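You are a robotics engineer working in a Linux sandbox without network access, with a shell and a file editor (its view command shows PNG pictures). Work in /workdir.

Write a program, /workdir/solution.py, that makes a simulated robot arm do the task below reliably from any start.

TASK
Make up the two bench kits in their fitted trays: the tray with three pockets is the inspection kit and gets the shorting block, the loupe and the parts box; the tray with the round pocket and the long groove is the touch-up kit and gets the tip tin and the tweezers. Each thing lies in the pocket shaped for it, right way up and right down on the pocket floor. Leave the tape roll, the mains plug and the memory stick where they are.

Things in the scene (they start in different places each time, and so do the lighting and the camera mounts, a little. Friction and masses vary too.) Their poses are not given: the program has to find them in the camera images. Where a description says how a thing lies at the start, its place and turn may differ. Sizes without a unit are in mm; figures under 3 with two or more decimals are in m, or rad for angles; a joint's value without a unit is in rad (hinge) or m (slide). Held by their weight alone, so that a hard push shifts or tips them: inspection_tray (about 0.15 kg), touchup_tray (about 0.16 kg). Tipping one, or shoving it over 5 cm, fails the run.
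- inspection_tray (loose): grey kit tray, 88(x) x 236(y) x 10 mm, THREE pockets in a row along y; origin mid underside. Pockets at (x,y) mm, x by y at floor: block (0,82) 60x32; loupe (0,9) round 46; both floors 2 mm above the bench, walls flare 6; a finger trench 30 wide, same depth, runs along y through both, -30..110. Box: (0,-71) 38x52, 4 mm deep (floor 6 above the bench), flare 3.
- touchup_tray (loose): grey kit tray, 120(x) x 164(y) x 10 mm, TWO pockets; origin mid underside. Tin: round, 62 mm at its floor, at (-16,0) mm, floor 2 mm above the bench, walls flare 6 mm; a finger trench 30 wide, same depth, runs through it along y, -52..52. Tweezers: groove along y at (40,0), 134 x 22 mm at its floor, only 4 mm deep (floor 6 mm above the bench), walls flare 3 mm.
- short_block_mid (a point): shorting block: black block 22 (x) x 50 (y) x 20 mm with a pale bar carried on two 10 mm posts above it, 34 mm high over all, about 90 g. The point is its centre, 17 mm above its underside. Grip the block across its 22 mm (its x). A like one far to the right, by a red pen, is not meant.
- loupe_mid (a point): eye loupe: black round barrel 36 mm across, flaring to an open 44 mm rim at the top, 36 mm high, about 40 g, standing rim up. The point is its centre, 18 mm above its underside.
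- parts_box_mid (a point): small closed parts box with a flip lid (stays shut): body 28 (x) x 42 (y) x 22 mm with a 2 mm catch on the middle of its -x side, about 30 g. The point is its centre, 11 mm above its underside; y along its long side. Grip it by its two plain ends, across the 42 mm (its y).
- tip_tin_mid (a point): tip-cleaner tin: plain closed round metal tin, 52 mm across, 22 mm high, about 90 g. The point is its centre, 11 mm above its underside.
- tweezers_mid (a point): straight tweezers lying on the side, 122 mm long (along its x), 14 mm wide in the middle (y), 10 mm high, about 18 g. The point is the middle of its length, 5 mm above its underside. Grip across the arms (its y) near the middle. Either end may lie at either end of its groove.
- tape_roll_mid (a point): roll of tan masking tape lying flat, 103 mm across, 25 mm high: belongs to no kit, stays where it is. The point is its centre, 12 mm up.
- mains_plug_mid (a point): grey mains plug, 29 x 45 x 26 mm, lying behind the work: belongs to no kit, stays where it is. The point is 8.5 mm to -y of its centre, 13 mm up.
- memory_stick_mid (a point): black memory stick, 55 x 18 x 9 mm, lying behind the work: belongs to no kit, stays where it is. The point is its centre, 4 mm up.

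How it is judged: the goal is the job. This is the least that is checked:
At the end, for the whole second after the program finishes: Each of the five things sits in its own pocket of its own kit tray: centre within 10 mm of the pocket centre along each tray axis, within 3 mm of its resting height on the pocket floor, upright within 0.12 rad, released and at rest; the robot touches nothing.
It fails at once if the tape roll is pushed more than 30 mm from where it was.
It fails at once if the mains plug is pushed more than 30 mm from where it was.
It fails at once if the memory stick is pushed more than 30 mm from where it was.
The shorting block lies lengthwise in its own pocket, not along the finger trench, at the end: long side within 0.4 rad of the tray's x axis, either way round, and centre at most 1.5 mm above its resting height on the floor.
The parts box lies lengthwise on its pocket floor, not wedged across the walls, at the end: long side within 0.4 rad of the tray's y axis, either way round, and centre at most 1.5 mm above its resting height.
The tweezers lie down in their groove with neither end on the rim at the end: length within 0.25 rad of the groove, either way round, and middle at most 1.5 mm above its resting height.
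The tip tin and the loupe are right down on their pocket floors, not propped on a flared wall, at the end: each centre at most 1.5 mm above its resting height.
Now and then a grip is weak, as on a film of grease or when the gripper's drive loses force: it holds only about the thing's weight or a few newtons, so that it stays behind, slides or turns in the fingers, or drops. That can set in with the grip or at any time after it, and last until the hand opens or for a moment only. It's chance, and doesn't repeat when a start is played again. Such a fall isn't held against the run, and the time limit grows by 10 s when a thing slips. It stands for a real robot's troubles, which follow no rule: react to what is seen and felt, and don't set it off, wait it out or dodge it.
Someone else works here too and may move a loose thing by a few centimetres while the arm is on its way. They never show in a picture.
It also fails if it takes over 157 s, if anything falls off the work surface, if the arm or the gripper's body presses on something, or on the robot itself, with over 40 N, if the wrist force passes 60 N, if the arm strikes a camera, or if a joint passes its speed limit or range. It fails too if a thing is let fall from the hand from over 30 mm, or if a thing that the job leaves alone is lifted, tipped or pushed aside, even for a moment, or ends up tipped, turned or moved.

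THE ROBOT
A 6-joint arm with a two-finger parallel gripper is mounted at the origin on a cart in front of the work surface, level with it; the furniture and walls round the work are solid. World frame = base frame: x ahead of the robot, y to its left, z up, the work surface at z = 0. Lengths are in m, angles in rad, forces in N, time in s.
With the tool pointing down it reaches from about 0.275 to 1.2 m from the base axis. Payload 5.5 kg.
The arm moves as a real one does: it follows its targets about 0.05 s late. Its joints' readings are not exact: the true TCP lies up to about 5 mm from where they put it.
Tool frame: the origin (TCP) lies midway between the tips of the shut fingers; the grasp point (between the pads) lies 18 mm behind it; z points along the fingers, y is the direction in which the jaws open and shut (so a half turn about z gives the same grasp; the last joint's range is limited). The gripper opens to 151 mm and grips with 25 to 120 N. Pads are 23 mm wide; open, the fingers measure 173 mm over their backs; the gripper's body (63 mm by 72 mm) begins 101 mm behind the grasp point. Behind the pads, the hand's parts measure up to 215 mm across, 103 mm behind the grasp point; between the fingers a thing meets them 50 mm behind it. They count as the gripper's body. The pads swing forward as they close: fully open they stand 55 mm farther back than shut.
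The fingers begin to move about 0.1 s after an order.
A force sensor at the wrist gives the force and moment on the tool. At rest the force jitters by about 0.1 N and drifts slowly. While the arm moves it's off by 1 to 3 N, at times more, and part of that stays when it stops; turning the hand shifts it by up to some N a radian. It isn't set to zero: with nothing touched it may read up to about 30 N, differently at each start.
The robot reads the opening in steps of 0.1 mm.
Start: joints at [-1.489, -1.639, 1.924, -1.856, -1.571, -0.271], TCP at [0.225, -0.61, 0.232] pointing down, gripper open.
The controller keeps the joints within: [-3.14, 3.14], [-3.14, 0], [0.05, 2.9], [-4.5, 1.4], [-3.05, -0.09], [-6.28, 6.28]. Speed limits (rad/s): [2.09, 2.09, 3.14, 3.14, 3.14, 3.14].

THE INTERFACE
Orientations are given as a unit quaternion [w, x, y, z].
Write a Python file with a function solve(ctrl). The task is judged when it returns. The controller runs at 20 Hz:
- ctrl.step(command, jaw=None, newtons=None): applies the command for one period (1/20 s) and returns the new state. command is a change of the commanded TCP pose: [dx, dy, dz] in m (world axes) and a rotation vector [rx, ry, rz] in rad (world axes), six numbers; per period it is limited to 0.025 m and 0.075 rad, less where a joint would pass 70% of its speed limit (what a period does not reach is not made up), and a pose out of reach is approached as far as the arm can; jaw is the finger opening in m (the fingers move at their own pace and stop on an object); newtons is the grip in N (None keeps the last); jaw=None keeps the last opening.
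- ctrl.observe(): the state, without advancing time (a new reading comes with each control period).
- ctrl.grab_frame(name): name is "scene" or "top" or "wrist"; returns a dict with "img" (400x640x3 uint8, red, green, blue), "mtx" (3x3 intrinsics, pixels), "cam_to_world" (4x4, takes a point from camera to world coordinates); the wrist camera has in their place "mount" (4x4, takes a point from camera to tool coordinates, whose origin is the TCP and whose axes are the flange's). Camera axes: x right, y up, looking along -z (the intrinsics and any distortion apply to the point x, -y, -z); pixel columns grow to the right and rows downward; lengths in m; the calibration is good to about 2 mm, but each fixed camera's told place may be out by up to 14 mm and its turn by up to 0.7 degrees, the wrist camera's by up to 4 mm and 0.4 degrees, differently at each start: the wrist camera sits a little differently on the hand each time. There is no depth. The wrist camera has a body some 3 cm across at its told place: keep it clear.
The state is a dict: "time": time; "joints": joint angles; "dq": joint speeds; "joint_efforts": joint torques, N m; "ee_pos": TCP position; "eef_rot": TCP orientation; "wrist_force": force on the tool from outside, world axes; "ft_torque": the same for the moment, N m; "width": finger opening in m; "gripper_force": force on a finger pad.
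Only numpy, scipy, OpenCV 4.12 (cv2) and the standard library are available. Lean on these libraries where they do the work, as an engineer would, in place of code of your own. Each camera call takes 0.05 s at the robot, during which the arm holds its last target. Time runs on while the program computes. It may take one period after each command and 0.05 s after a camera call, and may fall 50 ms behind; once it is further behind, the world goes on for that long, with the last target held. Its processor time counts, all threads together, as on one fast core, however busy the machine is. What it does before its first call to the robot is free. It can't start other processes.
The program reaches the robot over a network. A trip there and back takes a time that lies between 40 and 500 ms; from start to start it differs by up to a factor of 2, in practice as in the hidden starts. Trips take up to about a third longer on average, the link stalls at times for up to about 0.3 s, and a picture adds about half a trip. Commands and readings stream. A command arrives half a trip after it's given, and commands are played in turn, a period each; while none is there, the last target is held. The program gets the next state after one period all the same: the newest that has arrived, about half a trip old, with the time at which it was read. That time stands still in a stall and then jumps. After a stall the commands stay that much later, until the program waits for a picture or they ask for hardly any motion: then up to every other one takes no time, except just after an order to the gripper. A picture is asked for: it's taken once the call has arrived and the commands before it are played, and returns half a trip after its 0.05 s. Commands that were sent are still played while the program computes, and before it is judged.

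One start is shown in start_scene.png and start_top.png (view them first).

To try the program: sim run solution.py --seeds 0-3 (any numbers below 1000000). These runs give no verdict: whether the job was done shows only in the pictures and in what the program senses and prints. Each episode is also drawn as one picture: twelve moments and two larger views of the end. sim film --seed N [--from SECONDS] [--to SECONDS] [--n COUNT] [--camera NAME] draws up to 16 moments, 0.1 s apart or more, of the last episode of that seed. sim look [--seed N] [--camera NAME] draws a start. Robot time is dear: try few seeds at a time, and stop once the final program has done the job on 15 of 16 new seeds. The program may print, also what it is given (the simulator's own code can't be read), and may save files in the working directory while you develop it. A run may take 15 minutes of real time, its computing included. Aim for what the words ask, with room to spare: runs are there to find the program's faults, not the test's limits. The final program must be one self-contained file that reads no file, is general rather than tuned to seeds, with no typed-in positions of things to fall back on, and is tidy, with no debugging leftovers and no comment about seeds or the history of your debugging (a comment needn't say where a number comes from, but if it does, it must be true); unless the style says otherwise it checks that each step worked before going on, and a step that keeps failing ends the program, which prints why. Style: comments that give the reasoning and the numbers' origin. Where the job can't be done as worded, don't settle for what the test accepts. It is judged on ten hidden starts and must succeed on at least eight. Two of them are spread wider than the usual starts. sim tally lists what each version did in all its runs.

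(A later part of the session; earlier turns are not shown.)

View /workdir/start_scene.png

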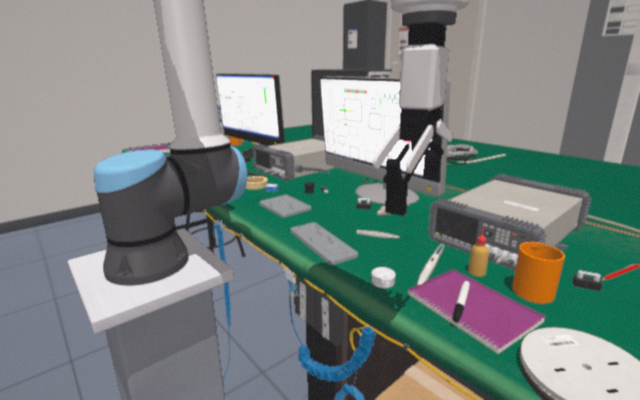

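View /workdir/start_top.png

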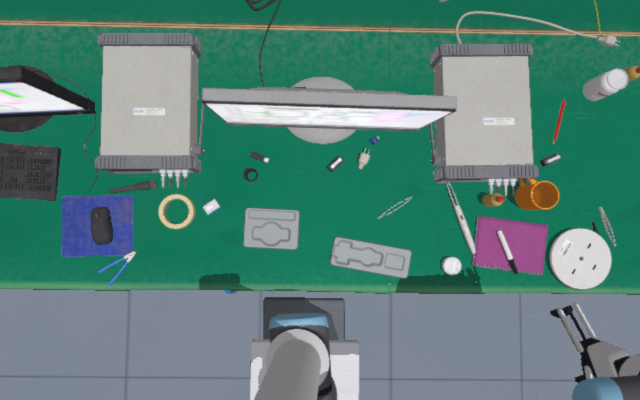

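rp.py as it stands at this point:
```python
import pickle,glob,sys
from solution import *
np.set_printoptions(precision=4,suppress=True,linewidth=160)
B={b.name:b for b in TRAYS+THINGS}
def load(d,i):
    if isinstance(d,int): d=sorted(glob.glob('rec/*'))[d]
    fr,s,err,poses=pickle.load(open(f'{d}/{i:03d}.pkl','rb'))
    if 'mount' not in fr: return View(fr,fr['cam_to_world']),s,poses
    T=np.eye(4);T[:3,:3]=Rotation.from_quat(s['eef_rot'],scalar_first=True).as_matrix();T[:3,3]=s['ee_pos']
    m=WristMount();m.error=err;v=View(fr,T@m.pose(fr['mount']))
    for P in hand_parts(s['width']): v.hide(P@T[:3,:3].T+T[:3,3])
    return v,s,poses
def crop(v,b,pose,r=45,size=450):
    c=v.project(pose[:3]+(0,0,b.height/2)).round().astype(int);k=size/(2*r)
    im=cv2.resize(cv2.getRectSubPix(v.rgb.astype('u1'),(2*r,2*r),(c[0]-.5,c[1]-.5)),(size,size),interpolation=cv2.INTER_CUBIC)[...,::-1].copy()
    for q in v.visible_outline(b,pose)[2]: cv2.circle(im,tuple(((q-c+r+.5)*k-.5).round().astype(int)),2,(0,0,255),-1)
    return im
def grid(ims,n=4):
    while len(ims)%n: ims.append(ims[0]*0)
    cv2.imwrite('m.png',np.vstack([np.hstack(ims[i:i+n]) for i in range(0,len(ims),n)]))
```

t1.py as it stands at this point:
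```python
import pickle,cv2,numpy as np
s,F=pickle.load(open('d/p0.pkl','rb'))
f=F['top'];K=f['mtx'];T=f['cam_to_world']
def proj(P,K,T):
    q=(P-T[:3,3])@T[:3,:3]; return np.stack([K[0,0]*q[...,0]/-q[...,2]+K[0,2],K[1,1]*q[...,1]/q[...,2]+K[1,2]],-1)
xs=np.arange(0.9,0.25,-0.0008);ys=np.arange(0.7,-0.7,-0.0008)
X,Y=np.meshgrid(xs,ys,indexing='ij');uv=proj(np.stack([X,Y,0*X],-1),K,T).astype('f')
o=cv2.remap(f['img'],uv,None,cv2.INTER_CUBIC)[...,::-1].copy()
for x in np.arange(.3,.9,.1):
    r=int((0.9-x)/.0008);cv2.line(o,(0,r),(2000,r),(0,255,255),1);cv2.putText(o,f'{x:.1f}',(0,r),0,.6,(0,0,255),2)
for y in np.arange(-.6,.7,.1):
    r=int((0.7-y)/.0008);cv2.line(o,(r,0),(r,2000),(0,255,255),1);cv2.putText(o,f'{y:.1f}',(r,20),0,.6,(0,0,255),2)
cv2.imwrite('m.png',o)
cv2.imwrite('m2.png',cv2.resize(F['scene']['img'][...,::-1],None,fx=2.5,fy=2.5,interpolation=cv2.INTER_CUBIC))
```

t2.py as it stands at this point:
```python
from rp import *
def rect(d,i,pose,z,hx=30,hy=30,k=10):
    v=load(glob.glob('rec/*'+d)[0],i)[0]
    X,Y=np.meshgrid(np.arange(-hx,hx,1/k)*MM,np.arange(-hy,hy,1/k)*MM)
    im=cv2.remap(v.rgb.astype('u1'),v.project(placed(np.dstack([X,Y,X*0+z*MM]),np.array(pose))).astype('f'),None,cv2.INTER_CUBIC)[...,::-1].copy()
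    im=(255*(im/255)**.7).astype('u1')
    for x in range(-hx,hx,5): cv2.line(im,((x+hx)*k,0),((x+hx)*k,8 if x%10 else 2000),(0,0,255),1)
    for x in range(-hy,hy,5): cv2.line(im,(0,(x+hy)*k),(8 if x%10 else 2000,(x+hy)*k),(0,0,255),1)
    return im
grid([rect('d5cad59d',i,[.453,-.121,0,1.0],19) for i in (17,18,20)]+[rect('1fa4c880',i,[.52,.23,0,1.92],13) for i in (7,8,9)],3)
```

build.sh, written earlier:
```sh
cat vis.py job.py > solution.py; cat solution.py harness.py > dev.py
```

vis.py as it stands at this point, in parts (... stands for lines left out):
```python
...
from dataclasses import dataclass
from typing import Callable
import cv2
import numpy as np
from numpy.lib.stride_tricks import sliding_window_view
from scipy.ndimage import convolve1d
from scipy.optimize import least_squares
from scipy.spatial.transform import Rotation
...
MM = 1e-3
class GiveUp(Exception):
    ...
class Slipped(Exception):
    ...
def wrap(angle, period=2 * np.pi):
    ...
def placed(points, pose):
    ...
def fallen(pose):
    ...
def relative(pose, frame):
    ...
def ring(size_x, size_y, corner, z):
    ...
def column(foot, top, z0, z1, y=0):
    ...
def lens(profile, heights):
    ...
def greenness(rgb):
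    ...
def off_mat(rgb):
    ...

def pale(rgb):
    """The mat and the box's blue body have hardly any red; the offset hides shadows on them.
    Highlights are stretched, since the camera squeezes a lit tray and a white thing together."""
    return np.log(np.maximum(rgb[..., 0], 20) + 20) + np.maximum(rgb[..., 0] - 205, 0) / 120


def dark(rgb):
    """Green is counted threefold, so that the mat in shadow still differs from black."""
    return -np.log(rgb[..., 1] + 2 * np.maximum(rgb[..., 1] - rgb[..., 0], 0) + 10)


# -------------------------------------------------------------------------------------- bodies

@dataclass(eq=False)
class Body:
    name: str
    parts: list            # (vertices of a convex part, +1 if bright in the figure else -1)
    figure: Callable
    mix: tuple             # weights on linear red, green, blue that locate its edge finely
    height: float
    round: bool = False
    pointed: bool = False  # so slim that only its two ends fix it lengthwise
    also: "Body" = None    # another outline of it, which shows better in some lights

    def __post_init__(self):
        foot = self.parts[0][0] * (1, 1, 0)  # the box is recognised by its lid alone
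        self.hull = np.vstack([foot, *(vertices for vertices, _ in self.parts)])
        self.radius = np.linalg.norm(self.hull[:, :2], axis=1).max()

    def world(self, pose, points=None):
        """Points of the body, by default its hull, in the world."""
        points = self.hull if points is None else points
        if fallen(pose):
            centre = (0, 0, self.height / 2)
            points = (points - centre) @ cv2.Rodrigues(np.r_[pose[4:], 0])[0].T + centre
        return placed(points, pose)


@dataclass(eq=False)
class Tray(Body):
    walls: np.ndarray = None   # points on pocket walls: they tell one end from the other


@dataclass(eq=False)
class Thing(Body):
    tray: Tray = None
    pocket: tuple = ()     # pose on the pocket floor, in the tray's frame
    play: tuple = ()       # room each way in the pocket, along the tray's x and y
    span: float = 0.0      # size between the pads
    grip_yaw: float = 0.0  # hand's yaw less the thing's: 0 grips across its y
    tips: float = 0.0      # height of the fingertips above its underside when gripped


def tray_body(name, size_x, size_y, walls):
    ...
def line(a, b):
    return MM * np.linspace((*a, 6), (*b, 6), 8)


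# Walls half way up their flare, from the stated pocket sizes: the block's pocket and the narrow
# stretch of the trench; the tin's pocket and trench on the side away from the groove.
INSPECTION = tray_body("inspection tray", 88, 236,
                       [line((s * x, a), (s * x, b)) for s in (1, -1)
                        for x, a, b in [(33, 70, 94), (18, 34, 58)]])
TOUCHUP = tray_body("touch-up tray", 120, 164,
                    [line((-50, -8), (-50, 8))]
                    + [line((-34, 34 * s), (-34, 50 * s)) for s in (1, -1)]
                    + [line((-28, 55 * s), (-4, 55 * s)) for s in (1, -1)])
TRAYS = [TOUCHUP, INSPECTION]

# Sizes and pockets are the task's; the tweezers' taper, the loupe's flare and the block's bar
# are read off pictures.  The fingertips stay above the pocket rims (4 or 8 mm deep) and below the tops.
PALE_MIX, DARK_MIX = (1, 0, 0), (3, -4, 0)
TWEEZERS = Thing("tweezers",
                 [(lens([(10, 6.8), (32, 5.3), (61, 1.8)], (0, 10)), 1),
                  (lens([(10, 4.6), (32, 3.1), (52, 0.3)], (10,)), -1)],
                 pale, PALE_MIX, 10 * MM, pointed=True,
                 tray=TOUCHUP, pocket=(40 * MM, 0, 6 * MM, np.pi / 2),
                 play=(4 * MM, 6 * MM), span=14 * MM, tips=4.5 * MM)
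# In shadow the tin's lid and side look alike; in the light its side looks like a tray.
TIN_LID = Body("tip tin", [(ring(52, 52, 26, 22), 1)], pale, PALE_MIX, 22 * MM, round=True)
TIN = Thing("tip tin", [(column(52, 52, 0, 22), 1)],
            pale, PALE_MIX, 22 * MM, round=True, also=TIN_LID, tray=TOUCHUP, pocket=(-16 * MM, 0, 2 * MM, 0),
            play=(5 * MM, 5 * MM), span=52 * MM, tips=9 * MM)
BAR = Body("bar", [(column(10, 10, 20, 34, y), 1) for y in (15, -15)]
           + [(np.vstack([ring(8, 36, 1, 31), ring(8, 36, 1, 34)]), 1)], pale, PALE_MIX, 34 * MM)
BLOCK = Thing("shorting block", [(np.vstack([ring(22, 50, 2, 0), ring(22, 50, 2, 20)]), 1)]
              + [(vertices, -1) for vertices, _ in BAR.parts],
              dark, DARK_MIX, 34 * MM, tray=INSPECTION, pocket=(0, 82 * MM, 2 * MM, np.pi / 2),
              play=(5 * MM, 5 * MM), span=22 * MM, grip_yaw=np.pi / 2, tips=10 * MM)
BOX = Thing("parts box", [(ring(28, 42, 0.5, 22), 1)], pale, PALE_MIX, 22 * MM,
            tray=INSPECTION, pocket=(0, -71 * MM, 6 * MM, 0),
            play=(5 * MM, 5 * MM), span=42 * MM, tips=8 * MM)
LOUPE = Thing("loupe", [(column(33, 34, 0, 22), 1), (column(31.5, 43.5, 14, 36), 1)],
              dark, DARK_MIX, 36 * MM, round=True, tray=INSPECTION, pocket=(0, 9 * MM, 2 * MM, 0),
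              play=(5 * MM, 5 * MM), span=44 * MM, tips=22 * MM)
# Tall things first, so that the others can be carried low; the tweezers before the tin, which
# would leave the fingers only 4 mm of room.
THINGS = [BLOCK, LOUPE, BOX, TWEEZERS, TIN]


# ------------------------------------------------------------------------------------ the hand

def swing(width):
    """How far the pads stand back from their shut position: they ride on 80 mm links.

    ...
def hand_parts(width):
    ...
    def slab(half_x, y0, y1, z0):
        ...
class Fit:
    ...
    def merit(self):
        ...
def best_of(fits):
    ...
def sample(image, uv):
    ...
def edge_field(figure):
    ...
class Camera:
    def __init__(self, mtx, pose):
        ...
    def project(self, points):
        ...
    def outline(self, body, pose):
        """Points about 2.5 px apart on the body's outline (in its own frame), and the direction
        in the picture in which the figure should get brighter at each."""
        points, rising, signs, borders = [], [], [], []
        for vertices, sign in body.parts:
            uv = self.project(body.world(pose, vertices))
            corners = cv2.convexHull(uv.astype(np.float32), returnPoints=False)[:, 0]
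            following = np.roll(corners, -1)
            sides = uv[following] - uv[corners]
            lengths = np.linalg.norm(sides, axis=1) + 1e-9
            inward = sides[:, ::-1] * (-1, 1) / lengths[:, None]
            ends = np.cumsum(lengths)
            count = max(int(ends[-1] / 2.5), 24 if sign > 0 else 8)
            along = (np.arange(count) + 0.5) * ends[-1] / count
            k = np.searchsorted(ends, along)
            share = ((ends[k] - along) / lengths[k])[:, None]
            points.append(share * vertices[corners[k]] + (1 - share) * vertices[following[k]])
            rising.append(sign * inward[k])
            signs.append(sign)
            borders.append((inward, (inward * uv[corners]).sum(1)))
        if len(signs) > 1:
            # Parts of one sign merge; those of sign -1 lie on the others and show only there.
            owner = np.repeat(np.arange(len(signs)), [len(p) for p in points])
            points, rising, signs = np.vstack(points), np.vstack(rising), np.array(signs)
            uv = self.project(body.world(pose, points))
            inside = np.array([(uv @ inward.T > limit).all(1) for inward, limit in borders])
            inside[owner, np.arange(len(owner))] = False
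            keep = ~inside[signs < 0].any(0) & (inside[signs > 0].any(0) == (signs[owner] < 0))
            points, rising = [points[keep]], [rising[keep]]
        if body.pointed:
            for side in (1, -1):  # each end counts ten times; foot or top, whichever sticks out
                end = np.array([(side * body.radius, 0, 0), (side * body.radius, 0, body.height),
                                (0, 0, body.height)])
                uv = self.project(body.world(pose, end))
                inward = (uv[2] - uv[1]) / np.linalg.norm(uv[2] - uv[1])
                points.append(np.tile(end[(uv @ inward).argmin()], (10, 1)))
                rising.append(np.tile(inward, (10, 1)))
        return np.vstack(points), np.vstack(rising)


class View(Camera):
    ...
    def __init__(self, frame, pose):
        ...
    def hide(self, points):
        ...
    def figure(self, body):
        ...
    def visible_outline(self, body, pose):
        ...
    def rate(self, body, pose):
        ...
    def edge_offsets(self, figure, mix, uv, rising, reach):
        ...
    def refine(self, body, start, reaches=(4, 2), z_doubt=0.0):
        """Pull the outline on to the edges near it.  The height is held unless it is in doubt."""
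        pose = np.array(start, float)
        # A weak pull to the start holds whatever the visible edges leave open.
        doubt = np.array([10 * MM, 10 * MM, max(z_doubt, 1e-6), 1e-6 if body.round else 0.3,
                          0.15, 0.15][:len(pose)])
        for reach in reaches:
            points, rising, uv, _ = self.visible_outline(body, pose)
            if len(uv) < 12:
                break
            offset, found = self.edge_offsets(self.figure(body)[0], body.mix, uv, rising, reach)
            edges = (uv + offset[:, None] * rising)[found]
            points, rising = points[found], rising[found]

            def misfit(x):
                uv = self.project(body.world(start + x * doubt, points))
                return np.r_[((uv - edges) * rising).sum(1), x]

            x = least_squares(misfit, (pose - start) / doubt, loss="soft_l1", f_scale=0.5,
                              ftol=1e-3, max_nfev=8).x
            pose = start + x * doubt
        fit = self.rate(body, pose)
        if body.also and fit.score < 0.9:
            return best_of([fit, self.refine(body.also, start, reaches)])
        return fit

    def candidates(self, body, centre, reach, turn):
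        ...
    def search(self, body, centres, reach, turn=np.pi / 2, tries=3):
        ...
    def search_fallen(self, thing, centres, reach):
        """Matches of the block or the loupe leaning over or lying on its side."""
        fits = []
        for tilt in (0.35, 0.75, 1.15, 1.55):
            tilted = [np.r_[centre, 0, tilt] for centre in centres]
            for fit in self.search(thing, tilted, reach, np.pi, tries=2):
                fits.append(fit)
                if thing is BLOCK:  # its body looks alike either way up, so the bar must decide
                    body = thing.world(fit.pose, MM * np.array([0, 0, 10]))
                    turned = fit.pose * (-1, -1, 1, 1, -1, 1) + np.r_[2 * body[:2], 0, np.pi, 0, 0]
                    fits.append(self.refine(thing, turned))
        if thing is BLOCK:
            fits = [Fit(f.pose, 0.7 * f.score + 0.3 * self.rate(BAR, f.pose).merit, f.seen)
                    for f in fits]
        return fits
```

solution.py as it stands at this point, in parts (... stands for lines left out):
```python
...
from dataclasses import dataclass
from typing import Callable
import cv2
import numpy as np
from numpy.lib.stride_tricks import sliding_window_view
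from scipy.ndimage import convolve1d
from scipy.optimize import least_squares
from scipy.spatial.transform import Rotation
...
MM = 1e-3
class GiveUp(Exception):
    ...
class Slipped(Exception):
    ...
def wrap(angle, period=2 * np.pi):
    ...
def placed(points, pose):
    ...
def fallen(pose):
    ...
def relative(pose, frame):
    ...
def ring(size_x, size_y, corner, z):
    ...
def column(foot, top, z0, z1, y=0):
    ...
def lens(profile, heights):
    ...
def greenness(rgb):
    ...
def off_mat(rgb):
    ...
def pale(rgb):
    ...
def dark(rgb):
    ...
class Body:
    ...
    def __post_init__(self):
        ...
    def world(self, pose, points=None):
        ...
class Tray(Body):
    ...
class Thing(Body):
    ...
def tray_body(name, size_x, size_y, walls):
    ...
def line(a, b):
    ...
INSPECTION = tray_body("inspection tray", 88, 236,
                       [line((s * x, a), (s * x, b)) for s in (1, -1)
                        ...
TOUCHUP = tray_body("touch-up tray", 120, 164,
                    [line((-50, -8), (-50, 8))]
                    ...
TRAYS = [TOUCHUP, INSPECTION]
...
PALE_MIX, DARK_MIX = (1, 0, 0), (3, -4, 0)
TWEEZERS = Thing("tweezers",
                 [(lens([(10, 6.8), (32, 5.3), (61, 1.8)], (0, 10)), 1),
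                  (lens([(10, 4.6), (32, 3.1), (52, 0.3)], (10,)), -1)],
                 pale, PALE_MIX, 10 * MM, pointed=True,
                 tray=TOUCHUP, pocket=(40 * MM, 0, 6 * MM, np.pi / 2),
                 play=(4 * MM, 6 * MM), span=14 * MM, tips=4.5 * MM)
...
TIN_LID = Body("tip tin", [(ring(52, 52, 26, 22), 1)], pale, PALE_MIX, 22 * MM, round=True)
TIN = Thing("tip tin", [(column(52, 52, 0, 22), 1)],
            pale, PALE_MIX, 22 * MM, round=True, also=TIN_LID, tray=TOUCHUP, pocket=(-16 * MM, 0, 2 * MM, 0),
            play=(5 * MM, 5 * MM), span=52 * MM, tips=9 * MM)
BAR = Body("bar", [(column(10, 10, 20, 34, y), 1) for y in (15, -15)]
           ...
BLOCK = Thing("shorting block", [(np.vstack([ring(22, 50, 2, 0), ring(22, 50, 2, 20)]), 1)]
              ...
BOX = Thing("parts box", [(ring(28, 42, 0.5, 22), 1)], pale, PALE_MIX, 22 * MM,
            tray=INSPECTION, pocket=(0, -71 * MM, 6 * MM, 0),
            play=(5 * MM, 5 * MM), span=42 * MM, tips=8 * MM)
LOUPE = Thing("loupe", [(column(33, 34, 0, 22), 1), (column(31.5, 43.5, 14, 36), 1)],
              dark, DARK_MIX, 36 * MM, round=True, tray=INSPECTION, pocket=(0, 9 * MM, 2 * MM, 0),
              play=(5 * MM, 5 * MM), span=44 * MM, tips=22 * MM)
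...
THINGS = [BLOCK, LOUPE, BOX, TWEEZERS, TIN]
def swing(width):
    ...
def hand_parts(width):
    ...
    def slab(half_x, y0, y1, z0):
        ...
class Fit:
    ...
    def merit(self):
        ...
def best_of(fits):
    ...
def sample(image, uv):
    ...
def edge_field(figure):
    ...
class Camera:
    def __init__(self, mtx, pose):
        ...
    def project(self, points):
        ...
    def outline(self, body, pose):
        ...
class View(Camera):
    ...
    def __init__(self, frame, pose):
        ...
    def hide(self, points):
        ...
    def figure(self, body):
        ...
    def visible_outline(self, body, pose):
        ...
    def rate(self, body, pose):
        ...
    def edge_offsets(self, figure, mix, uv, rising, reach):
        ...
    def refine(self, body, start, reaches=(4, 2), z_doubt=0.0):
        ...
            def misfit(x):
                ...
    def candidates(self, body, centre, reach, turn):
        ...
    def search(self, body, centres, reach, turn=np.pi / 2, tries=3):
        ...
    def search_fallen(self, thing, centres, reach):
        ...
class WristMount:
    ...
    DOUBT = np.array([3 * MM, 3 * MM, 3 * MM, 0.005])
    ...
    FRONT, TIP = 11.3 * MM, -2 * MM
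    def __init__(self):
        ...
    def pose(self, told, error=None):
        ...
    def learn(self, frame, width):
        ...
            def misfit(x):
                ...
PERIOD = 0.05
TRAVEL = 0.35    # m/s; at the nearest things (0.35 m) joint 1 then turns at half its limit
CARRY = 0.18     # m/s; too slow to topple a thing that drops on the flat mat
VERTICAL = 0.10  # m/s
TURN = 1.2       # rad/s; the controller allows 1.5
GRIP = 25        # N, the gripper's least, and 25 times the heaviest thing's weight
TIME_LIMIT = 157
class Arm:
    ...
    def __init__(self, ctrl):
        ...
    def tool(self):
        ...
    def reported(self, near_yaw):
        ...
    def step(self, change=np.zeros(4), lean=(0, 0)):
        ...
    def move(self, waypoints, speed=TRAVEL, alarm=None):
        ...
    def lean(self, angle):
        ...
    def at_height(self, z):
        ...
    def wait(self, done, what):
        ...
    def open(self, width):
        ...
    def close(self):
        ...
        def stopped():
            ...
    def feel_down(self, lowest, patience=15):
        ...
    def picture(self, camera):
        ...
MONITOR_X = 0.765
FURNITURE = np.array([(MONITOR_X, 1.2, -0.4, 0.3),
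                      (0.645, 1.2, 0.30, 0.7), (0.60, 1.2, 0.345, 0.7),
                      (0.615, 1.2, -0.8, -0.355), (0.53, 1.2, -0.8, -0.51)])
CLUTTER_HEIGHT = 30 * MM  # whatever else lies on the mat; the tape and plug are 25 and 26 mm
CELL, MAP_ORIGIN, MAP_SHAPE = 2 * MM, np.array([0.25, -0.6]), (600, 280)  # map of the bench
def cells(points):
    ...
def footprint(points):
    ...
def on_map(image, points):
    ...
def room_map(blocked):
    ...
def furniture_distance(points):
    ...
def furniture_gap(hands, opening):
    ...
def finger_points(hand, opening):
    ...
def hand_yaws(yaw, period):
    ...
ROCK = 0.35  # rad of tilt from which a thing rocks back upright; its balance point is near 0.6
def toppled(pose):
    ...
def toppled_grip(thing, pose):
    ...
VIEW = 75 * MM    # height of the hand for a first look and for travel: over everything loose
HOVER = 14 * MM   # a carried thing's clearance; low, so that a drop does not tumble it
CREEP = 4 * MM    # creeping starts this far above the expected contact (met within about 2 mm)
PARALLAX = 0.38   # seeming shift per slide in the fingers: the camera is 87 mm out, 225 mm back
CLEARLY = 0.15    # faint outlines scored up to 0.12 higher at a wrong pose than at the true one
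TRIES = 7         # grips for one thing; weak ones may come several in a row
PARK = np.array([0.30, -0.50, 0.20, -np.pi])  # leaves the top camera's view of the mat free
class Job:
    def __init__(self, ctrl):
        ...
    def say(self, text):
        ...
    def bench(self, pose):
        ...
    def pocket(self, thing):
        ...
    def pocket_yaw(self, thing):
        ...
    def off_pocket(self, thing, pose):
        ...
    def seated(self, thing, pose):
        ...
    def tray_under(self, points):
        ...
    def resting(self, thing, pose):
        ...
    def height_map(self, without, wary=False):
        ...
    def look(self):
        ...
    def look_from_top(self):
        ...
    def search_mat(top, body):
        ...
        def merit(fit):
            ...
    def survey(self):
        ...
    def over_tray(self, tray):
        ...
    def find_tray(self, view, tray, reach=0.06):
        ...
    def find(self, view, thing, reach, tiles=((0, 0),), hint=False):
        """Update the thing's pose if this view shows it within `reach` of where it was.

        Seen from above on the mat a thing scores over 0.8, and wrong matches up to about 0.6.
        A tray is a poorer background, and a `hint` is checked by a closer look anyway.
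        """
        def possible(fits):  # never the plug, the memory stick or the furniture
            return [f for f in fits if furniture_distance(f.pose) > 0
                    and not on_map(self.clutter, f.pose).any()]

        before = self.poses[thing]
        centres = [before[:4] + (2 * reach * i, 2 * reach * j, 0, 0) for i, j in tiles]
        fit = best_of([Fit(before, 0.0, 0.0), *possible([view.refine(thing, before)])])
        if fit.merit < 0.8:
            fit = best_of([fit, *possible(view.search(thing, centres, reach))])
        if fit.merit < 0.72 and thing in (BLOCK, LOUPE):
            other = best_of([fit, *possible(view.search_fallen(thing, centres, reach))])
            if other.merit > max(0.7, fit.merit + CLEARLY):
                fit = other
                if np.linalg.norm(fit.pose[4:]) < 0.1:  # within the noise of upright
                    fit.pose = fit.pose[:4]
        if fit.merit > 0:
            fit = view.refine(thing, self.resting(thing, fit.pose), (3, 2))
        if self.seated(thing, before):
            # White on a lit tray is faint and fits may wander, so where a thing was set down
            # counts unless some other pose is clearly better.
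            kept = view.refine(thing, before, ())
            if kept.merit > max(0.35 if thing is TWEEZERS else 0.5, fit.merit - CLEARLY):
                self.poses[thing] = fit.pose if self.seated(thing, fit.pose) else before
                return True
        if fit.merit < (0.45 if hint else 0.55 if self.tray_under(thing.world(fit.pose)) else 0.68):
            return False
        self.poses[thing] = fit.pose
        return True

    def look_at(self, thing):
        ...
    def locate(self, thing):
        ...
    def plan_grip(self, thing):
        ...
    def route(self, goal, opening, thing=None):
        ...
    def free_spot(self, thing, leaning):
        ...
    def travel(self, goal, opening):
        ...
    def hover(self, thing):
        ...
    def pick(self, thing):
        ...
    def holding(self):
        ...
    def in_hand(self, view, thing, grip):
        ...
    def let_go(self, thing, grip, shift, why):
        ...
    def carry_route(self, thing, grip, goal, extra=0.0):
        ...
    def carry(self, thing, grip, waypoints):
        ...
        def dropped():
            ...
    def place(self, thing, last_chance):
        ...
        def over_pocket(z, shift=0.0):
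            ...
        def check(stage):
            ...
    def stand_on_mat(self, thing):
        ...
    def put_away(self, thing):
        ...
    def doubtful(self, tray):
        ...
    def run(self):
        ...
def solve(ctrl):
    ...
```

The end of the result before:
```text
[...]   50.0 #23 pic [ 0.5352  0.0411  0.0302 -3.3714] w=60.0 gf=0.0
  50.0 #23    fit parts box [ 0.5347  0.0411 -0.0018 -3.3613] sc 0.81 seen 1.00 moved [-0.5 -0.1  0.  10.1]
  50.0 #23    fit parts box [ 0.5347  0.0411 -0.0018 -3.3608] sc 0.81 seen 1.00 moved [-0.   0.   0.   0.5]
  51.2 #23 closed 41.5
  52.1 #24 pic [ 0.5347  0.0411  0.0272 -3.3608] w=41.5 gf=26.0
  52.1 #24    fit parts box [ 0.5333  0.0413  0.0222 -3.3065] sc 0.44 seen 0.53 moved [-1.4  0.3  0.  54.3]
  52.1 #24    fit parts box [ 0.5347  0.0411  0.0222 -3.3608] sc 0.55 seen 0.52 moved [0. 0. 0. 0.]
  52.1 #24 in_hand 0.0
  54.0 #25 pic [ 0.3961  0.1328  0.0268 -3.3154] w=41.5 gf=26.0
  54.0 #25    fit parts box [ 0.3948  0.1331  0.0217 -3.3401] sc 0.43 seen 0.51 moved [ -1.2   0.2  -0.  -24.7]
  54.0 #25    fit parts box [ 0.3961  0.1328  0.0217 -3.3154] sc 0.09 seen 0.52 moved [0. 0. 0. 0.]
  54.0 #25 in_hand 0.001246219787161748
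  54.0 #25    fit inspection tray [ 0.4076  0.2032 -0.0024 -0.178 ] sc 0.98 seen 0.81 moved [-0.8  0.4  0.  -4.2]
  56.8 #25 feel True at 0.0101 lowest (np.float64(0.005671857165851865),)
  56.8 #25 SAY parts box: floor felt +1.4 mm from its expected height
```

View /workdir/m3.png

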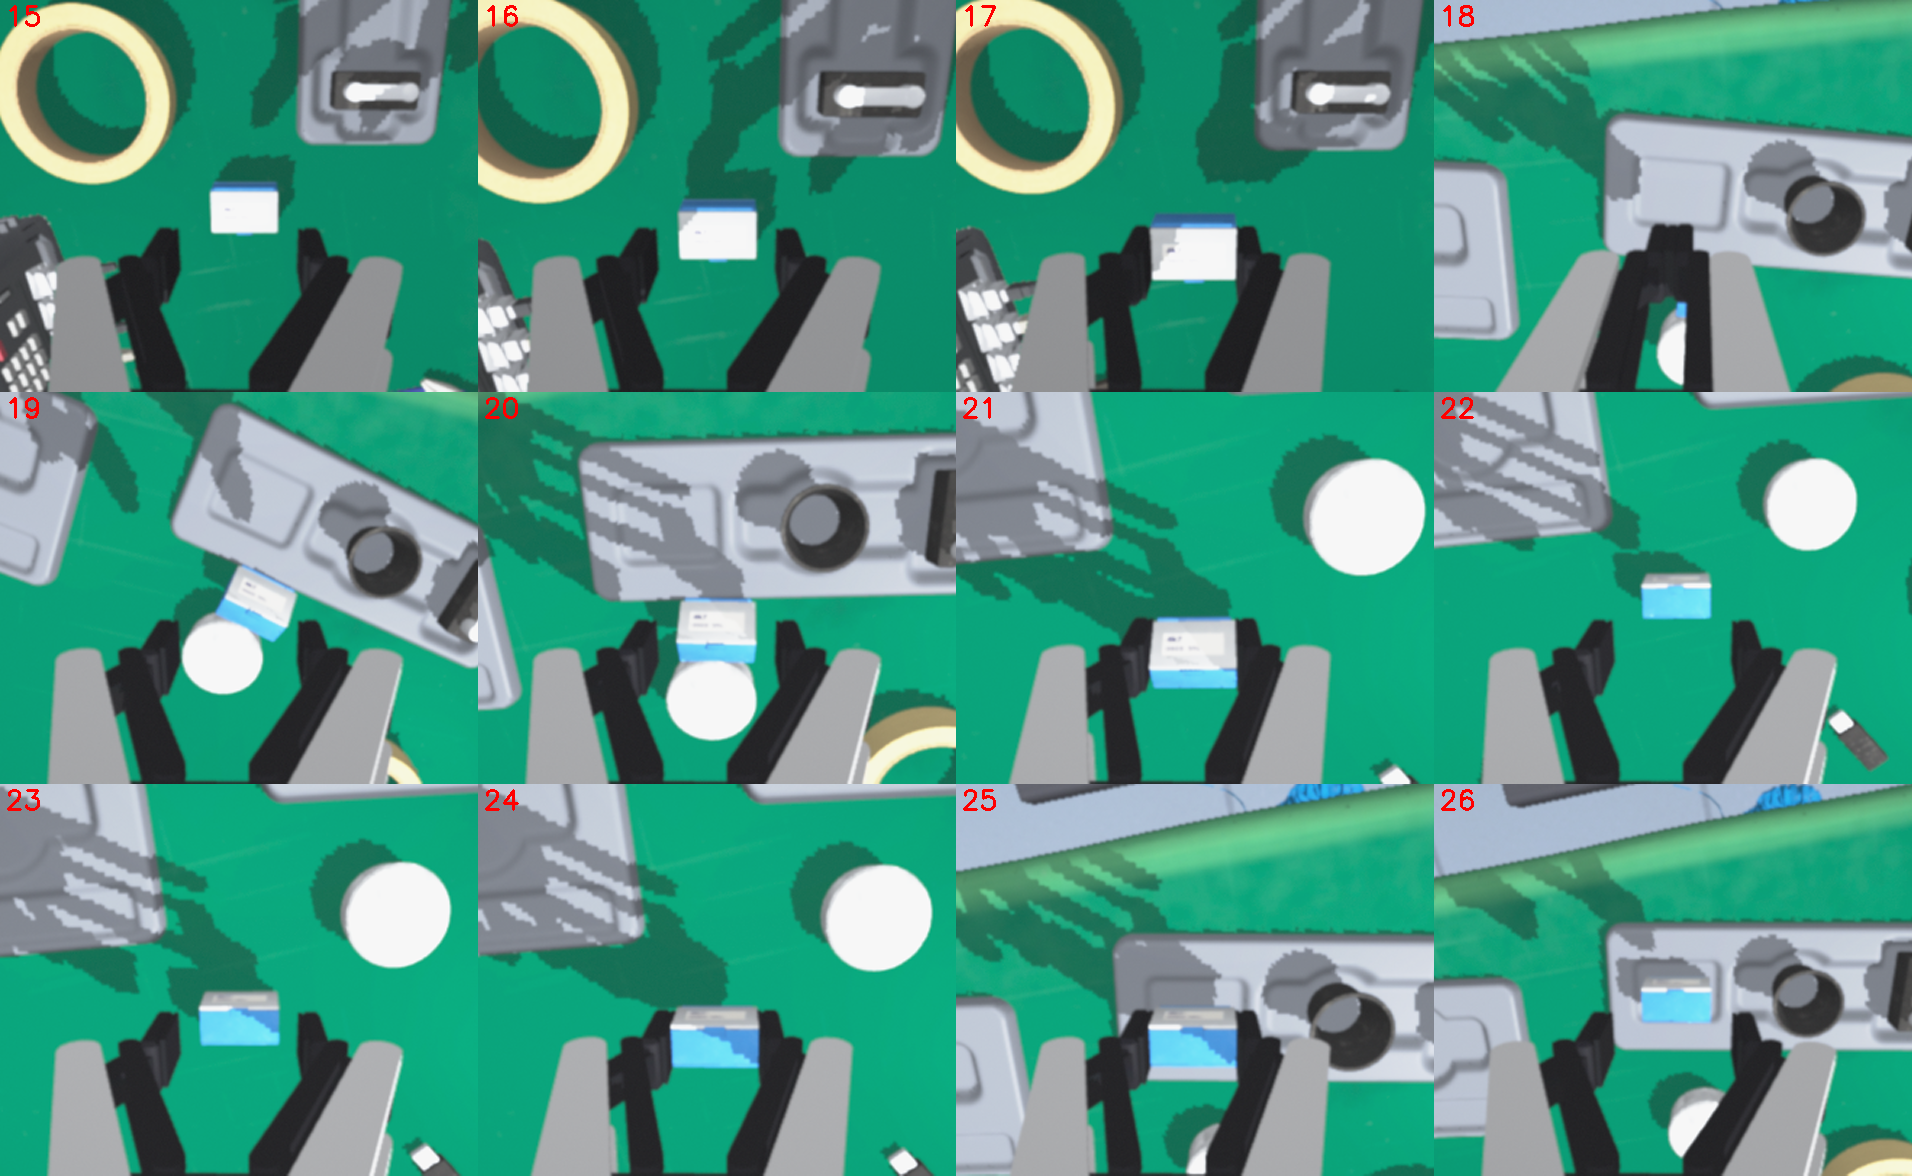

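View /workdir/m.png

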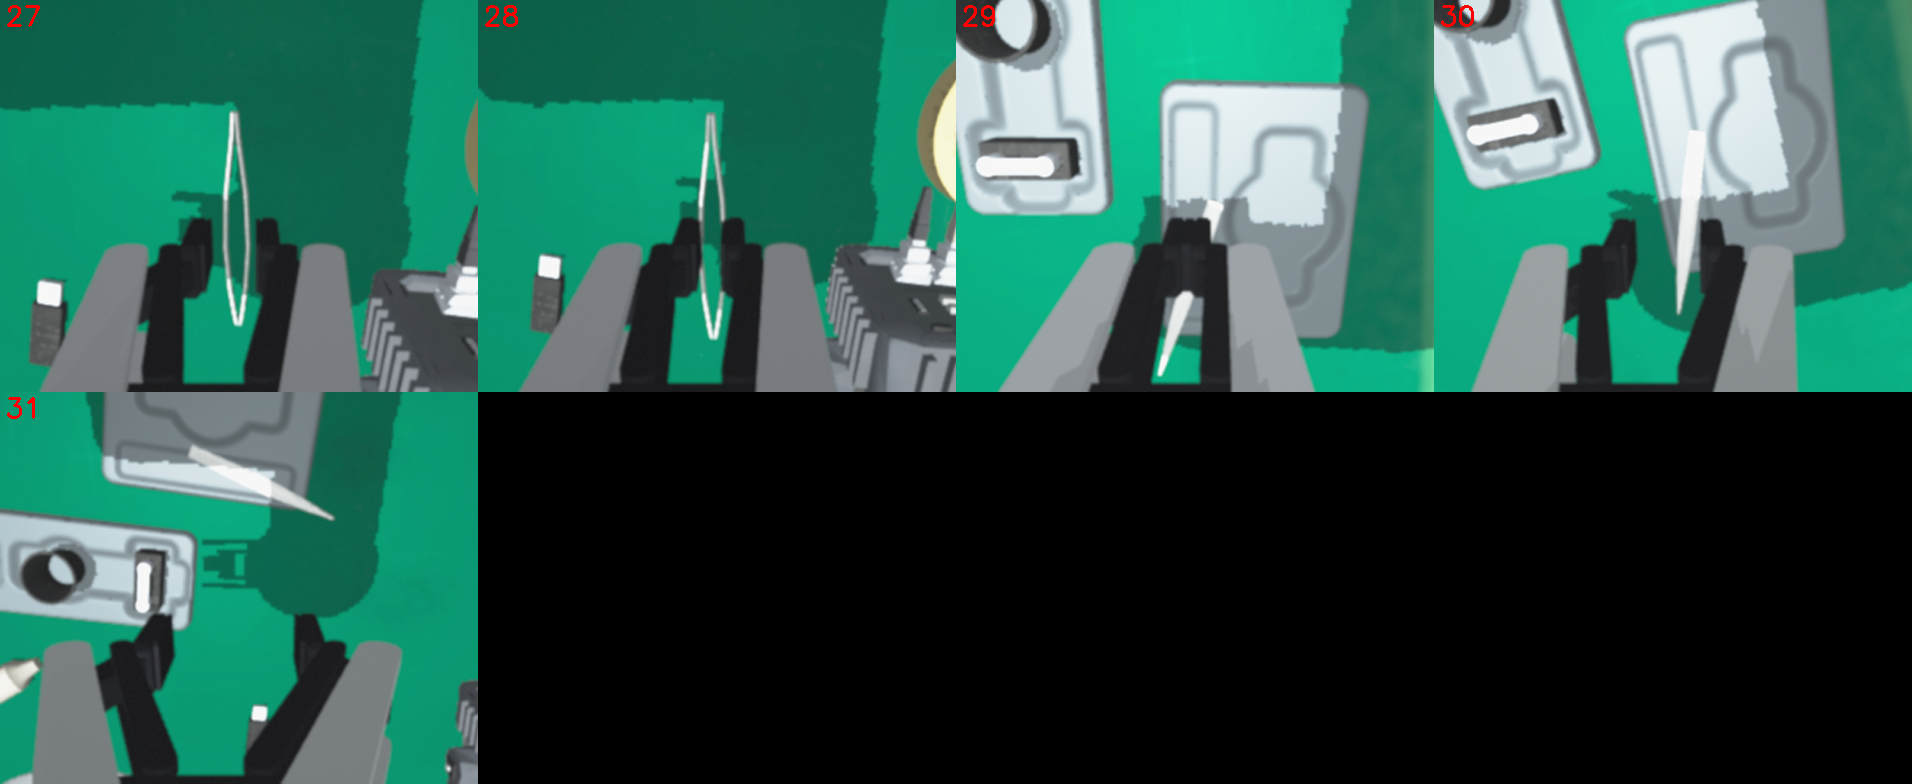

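```bash
cd /workdir && cp vis.py vis_old.py && cp job.py job_old.py && cp solution.py sol_old.py && cat > t1.py <<'E'
from rp import *
d='rec/1799230851_e94b5d21'
for i in (16,20,22,23,26):
    v,s,p=load(d,i)
    c=v.project(p['parts box'][:3]+(0,0,.022)).round().astype(int)
    print(i); print(v.rgb[c[1]-24:c[1]+24:3,c[0]].astype(int).tolist())
E
python3 t1.py; cat tt.py; ls rec
```

```text
16
[[62, 102, 137], [53, 99, 148], [97, 178, 240], [240, 242, 243], [244, 245, 246], [245, 246, 246], [247, 247, 247], [247, 247, 247], [247, 247, 247], [247, 246, 247], [247, 247, 247], [247, 247, 247], [247, 247, 247], [240, 243, 245], [59, 164, 191], [10, 143, 106]]
20
[[128, 133, 142], [105, 119, 141], [153, 177, 210], [198, 202, 207], [215, 217, 220], [244, 244, 243], [245, 245, 243], [236, 236, 236], [238, 238, 238], [237, 239, 239], [237, 239, 240], [241, 243, 244], [112, 192, 243], [102, 211, 247], [105, 214, 247], [100, 205, 247]]
22
[[25, 112, 86], [110, 136, 129], [188, 188, 189], [178, 183, 185], [118, 213, 247], [109, 223, 247], [112, 224, 247], [112, 226, 247], [114, 227, 247], [113, 227, 247], [110, 225, 247], [85, 201, 243], [10, 165, 125], [10, 165, 125], [10, 166, 125], [15, 169, 126]]
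23
[[22, 113, 87], [30, 113, 88], [147, 156, 160], [197, 197, 195], [181, 184, 185], [178, 187, 200], [92, 186, 243], [109, 221, 247], [115, 226, 247], [114, 227, 247], [114, 228, 247], [116, 228, 247], [110, 227, 247], [108, 220, 247], [42, 177, 184], [10, 168, 126]]
26
[[114, 117, 126], [126, 131, 140], [127, 132, 140], [129, 138, 150], [180, 182, 183], [177, 177, 178], [163, 193, 227], [104, 218, 247], [108, 220, 247], [107, 220, 247], [110, 222, 247], [114, 223, 247], [108, 221, 247], [107, 216, 247], [177, 190, 213], [191, 200, 214]]
from rp import *
f0=pickle.load(open('d/p0.pkl','rb'))[1]['top'];ims=[]
import time
for i in range(42):
    f=dict(f0,img=cv2.imread(f'tops/s{i}.png')[...,::-1].copy());v=View(f,f['cam_to_world']);im=cv2.resize(f['img'][...,::-1],None,fx=1.25,fy=1.25);t0=time.process_time()
    for b in TRAYS+[TIN, BOX, LOUPE, BLOCK, TWEEZERS]:
        p=Job.search_mat(v,b)
        if p is None: print(i,b.name,'missing');continue
        cv2.polylines(im,[cv2.convexHull((v.project(b.world(p))*1.25).round().astype('i'))],True,{BOX:(255,0,0),BLOCK:(0,255,255),LOUPE:(255,0,255)}.get(b,(0,0,255)));v.hide(b.world(p))
    ims.append(im[140:370,160:650])
print(time.process_time()-t0);grid(ims[2:])
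1799226376_772b9ace
1799226535_772b9ace
1799226927_772b9ace
1799226928_772b9ace
1799227058_d76fc0b2
1799227059_7b2af9a7
1799227060_05cef962
1799227061_f69124e5
1799227529_1fa4c880
1799227529_47f649ef
1799227529_d5cad59d
1799230225_1fa4c880
1799230225_d5cad59d
1799230226_47f649ef
1799230232_a0ae61cc
1799230851_e94b5d21
1799230852_322ecab3
1799230852_33e57964
```

```bash
cd /workdir && cat > e1.py <<'E'
from ed import Ed
r=Ed('vis.py')
r('''def dark(rgb):''','''def blue(rgb):
    """About 1.3 on the box's body, 0.25 on a tray, and 0 on the mat and on white."""
    r, g, b = rgb[..., 0], rgb[..., 1], rgb[..., 2]
    return 2.5 * np.maximum((b - r) / (b + 10) - 4 * np.maximum(g - b, 0) / (g + 10), 0)


def white(rgb):
    """Like `pale`, but the box's blue side cannot pass for its lid even in full light."""
    return pale(rgb) - blue(rgb)


def dark(rgb):''')
r('''    """The mat and the box's blue body have hardly any red; the offset hides shadows on them.''','''    """The mat has hardly any red; the offset hides shadows on it.''')
r('''    tips: float = 0.0      # height of the fingertips above its underside when gripped
''','''    tips: float = 0.0      # height of the fingertips above its underside when gripped
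    lying: Body = None     # its outline when it has fallen over, if it can be stood up again
    cap: Body = None       # the pale part that then tells its top from its underside
''')
r.between('''BAR = Body("bar"''','''# Tall things first''','''BAR = Body("bar", [(column(10, 10, 20, 34, y), 1) for y in (15, -15)]
           + [(cuboid(8, 36, 1, 31, 34), 1)], pale, PALE_MIX, 34 * MM)
BLOCK = Thing("shorting block",
              [(cuboid(22, 50, 2, 0, 20), 1)] + [(vertices, -1) for vertices, _ in BAR.parts],
              dark, DARK_MIX, 34 * MM, tray=INSPECTION, pocket=(0, 82 * MM, 2 * MM, np.pi / 2),
              play=(5 * MM, 5 * MM), span=22 * MM, grip_yaw=np.pi / 2, tips=10 * MM, cap=BAR)
BOX_LID = Body("lid", [(cuboid(28, 42, 0.5, 19.5, 22), 1)], white, PALE_MIX, 22 * MM)
BOX_BODY = Body("parts box", [(cuboid(28, 42, 0.5, 0, 19.5), 1), (BOX_LID.parts[0][0], -1)],
                blue, BLUE_MIX, 22 * MM)
BOX = Thing("parts box", [(ring(28, 42, 0.5, 22), 1)], white, PALE_MIX, 22 * MM,
            tray=INSPECTION, pocket=(0, -71 * MM, 6 * MM, 0),
            play=(5 * MM, 5 * MM), span=42 * MM, tips=8 * MM, lying=BOX_BODY, cap=BOX_LID)
LOUPE = Thing("loupe", [(column(33, 34, 0, 22), 1), (column(31.5, 43.5, 14, 36), 1)],
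              dark, DARK_MIX, 36 * MM, round=True, tray=INSPECTION, pocket=(0, 9 * MM, 2 * MM, 0),
              play=(5 * MM, 5 * MM), span=44 * MM, tips=22 * MM)
''')
r('''PALE_MIX, DARK_MIX = (1, 0, 0), (3, -4, 0)''','''PALE_MIX, DARK_MIX, BLUE_MIX = (1, 0, 0), (3, -4, 0), (-0.6, -0.6, 1)''')
r('''def lens(''','''def cuboid(size_x, size_y, corner, z0, z1):
    return np.vstack([ring(size_x, size_y, corner, z) for z in (z0, z1)])


def lens(''')
E
cat ed.py; python3 e1.py; grep -n "Tall things" vis.py
```

```text
class Ed:
    def __init__(s,f): s.f=f; s.t=open(f).read()
    def __call__(s,a,b):
        assert s.t.count(a)==1,(s.t.count(a),a)
        s.t=s.t.replace(a,b); open(s.f,'w').write(s.t)
    def between(s,a,b,new):
        i=s.t.index(a);j=s.t.index(b,i); s.t=s.t[:i]+new+s.t[j:]; open(s.f,'w').write(s.t)
209:# Tall things first, so that the others can be carried low; the tweezers before the tin, which
```

```bash
cd /workdir && cat > e2.py <<'E'
from ed import Ed
r=Ed('vis.py')
r('''    lying: Body = None     # its outline when it has fallen over, if it can be stood up again
    cap: Body = None       # the pale part that then tells its top from its underside
''','''    cap: Body = None       # the pale part that tells its top from its underside when it lies
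''')
r('''which shows better in some lights
''','''which shows better in some lights
    lying: "Body" = None   # the outline to use instead when it has fallen over
''')
r('''        for vertices, sign in body.parts:
            uv = self.project''','''        foot, top = body.world(pose, np.array([(0, 0, 0), (0, 0, body.height)]))
        top_shows = (self.pose[:3, 3] - top) @ (top - foot) > 0
        for vertices, sign in body.parts:
            if sign < 0 and not top_shows:
                continue
            uv = self.project''')
r('''those of sign -1 lie on the others and show only there''','''those of sign -1 lie on top of the others and count only there''')
r('''        pose = np.array(start, float)
''','''        if fallen(start):
            body = body.lying or body
        pose = np.array(start, float)
''')
r.between('''        """Matches of the block or the loupe leaning''','''        return fits
''','''        """Matches of the thing leaning over or lying on its side."""
        fits = []
        for tilt in (0.35, 0.75, 1.15, 1.55):
            tilted = [np.r_[centre, 0, tilt] for centre in centres]
            for fit in self.search(thing.lying or thing, tilted, reach, np.pi, tries=2):
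                fits.append(fit)
                if thing.cap:  # the body, 20 mm high, looks alike either way up: try both
                    body = thing.world(fit.pose, MM * np.array([0, 0, 10]))
                    turned = fit.pose * (-1, -1, 1, 1, -1, 1) + np.r_[2 * body[:2], 0, np.pi, 0, 0]
                    fits.append(self.refine(thing, turned))
        if thing.cap:
            fits = [Fit(f.pose, 0.7 * f.score + 0.3 * self.rate(thing.cap, f.pose).merit, f.seen)
                    for f in fits]
''')
r=Ed('job.py')
r('''thing in (BLOCK, LOUPE):
            other''','''thing in (BLOCK, LOUPE, BOX):  # the others are too flat to topple
            other''')
r('''        def possible(fits):  # never the plug, the memory stick or the furniture
            return [f for f in fits if furniture_distance(f.pose) > 0
                    and not on_map(self.clutter, f.pose).any()]
''','''        taken = self.clutter.copy()
        for other in THINGS:
            if other is not thing and self.seated(other, self.poses[other]):
                cv2.fillConvexPoly(taken, footprint(other.world(self.poses[other])), 1)

        def possible(fits):  # never the furniture, what is to be left alone or is put away
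            return [f for f in fits
                    if furniture_distance(f.pose) > 0 and not on_map(taken, f.pose).any()]
''')
E
python3 e2.py; sh build.sh; cat > t2.py <<'E'
from rp import *
import time
d='rec/1799230851_e94b5d21';ims=[]
for i in (15,16,19,20,22,23,26,27):
    v,s,p=load(d,i);b=p['parts box'];t=time.process_time()
    up=best_of(v.search(BOX,[b],.06)+[v.refine(BOX,b)]);fs=v.search_fallen(BOX,[b],.06);f=best_of(fs)
    print(i,'up %.2f'%up.merit,up.pose,'fallen %.2f'%f.merit,f.pose,[round(x.merit,2) for x in fs],time.process_time()-t)
    ims+= [crop(v,BOX_BODY,f.pose)]
grid(ims)
E
python3 t2.py
```

View /workdir/m.png

```text
15 up 0.98 [ 0.514   0.3443 -0.0022  1.3887] fallen 0.70 [ 0.5084  0.3528 -0.0022  2.9686  0.047  -0.001 ] [np.float64(0.68), np.float64(0.67), np.float64(0.41), np.float64(0.7), np.float64(0.64), np.float64(-0.02), np.float64(0.49), np.float64(0.34), np.float64(0.35), np.float64(0.34), np.float64(0.44), np.float64(0.09), np.float64(0.39), np.float64(0.36), np.float64(0.41), np.float64(0.37)] 0.7955345160000002
16 up 0.99 [ 0.514   0.3443 -0.0022  1.3896] fallen 0.93 [ 0.5142  0.3444 -0.0022  4.5413 -0.0344 -0.0644] [np.float64(0.73), np.float64(0.69), np.float64(0.41), np.float64(0.42), np.float64(0.68), np.float64(-0.05), np.float64(0.92), np.float64(0.93), np.float64(0.34), np.float64(0.41), np.float64(0.41), np.float64(0.07), np.float64(0.43), np.float64(0.35), np.float64(0.31), np.float64(0.37)] 1.035421435
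19 up 0.61 [ 0.4545  0.1485 -0.0022 -3.358 ] fallen 0.81 [ 0.4612  0.1473 -0.0022 -3.3587  0.0533  0.9812] [np.float64(0.52), np.float64(0.13), np.float64(0.47), np.float64(0.19), np.float64(0.8), np.float64(0.07), np.float64(0.8), np.float64(0.08), np.float64(0.81), np.float64(0.05), np.float64(0.5), np.float64(0.13), np.float64(0.81), np.float64(0.12), np.float64(0.12), np.float64(0.81)] 0.9361317979999999
20 up 0.56 [ 0.4514  0.1481  0.0027 -3.3644] fallen 0.80 [ 0.4595  0.1463  0.0027 -3.3668  0.0316  0.9628] [np.float64(0.51), np.float64(0.51), np.float64(0.43), np.float64(0.27), np.float64(0.79), np.float64(0.09), np.float64(0.46), np.float64(0.03), np.float64(0.8), np.float64(0.2), np.float64(0.23), np.float64(0.43), np.float64(0.4), np.float64(0.26), np.float64(0.48), np.float64(0.18)] 1.0558944599999993
Traceback (most recent call last):
  File "/workdir/t2.py", line 6, in <module>
    up=best_of(v.search(BOX,[b],.06)+[v.refine(BOX,b)]);fs=v.search_fallen(BOX,[b],.06);f=best_of(fs)
                                                           ~~~~~~~~~~~~~~~^^^^^^^^^^^^^
  File "/workdir/solution.py", line 460, in search_fallen
    fits.append(self.refine(thing, turned))
                ~~~~~~~~~~~^^^^^^^^^^^^^^^
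  File "/workdir/solution.py", line 384, in refine
    points, rising, uv, _ = self.visible_outline(body, pose)
                            ~~~~~~~~~~~~~~~~~~~~^^^^^^^^^^^^
  File "/workdir/solution.py", line 346, in visible_outline
    shown = sample(self.free, uv[None])[0] > 0
            ~~~~~~^^^^^^^^^^^^^^^^^^^^^
  File "/workdir/solution.py", line 259, in sample
    return cv2.remap(image, np.atleast_3d(uv).astype(np.float32), None, cv2.INTER_LINEAR,
           ~~~~~~~~~^^^^^^^^^^^^^^^^^^^^^^^^^^^^^^^^^^^^^^^^^^^^^^^^^^^^^^^^^^^^^^^^^^^^^
cv2.error: OpenCV(4.12.0) /io/opencv/modules/imgproc/src/imgwarp.cpp:1703: error: (-215:Assertion failed) !_map1.empty() in function 'remap'
```

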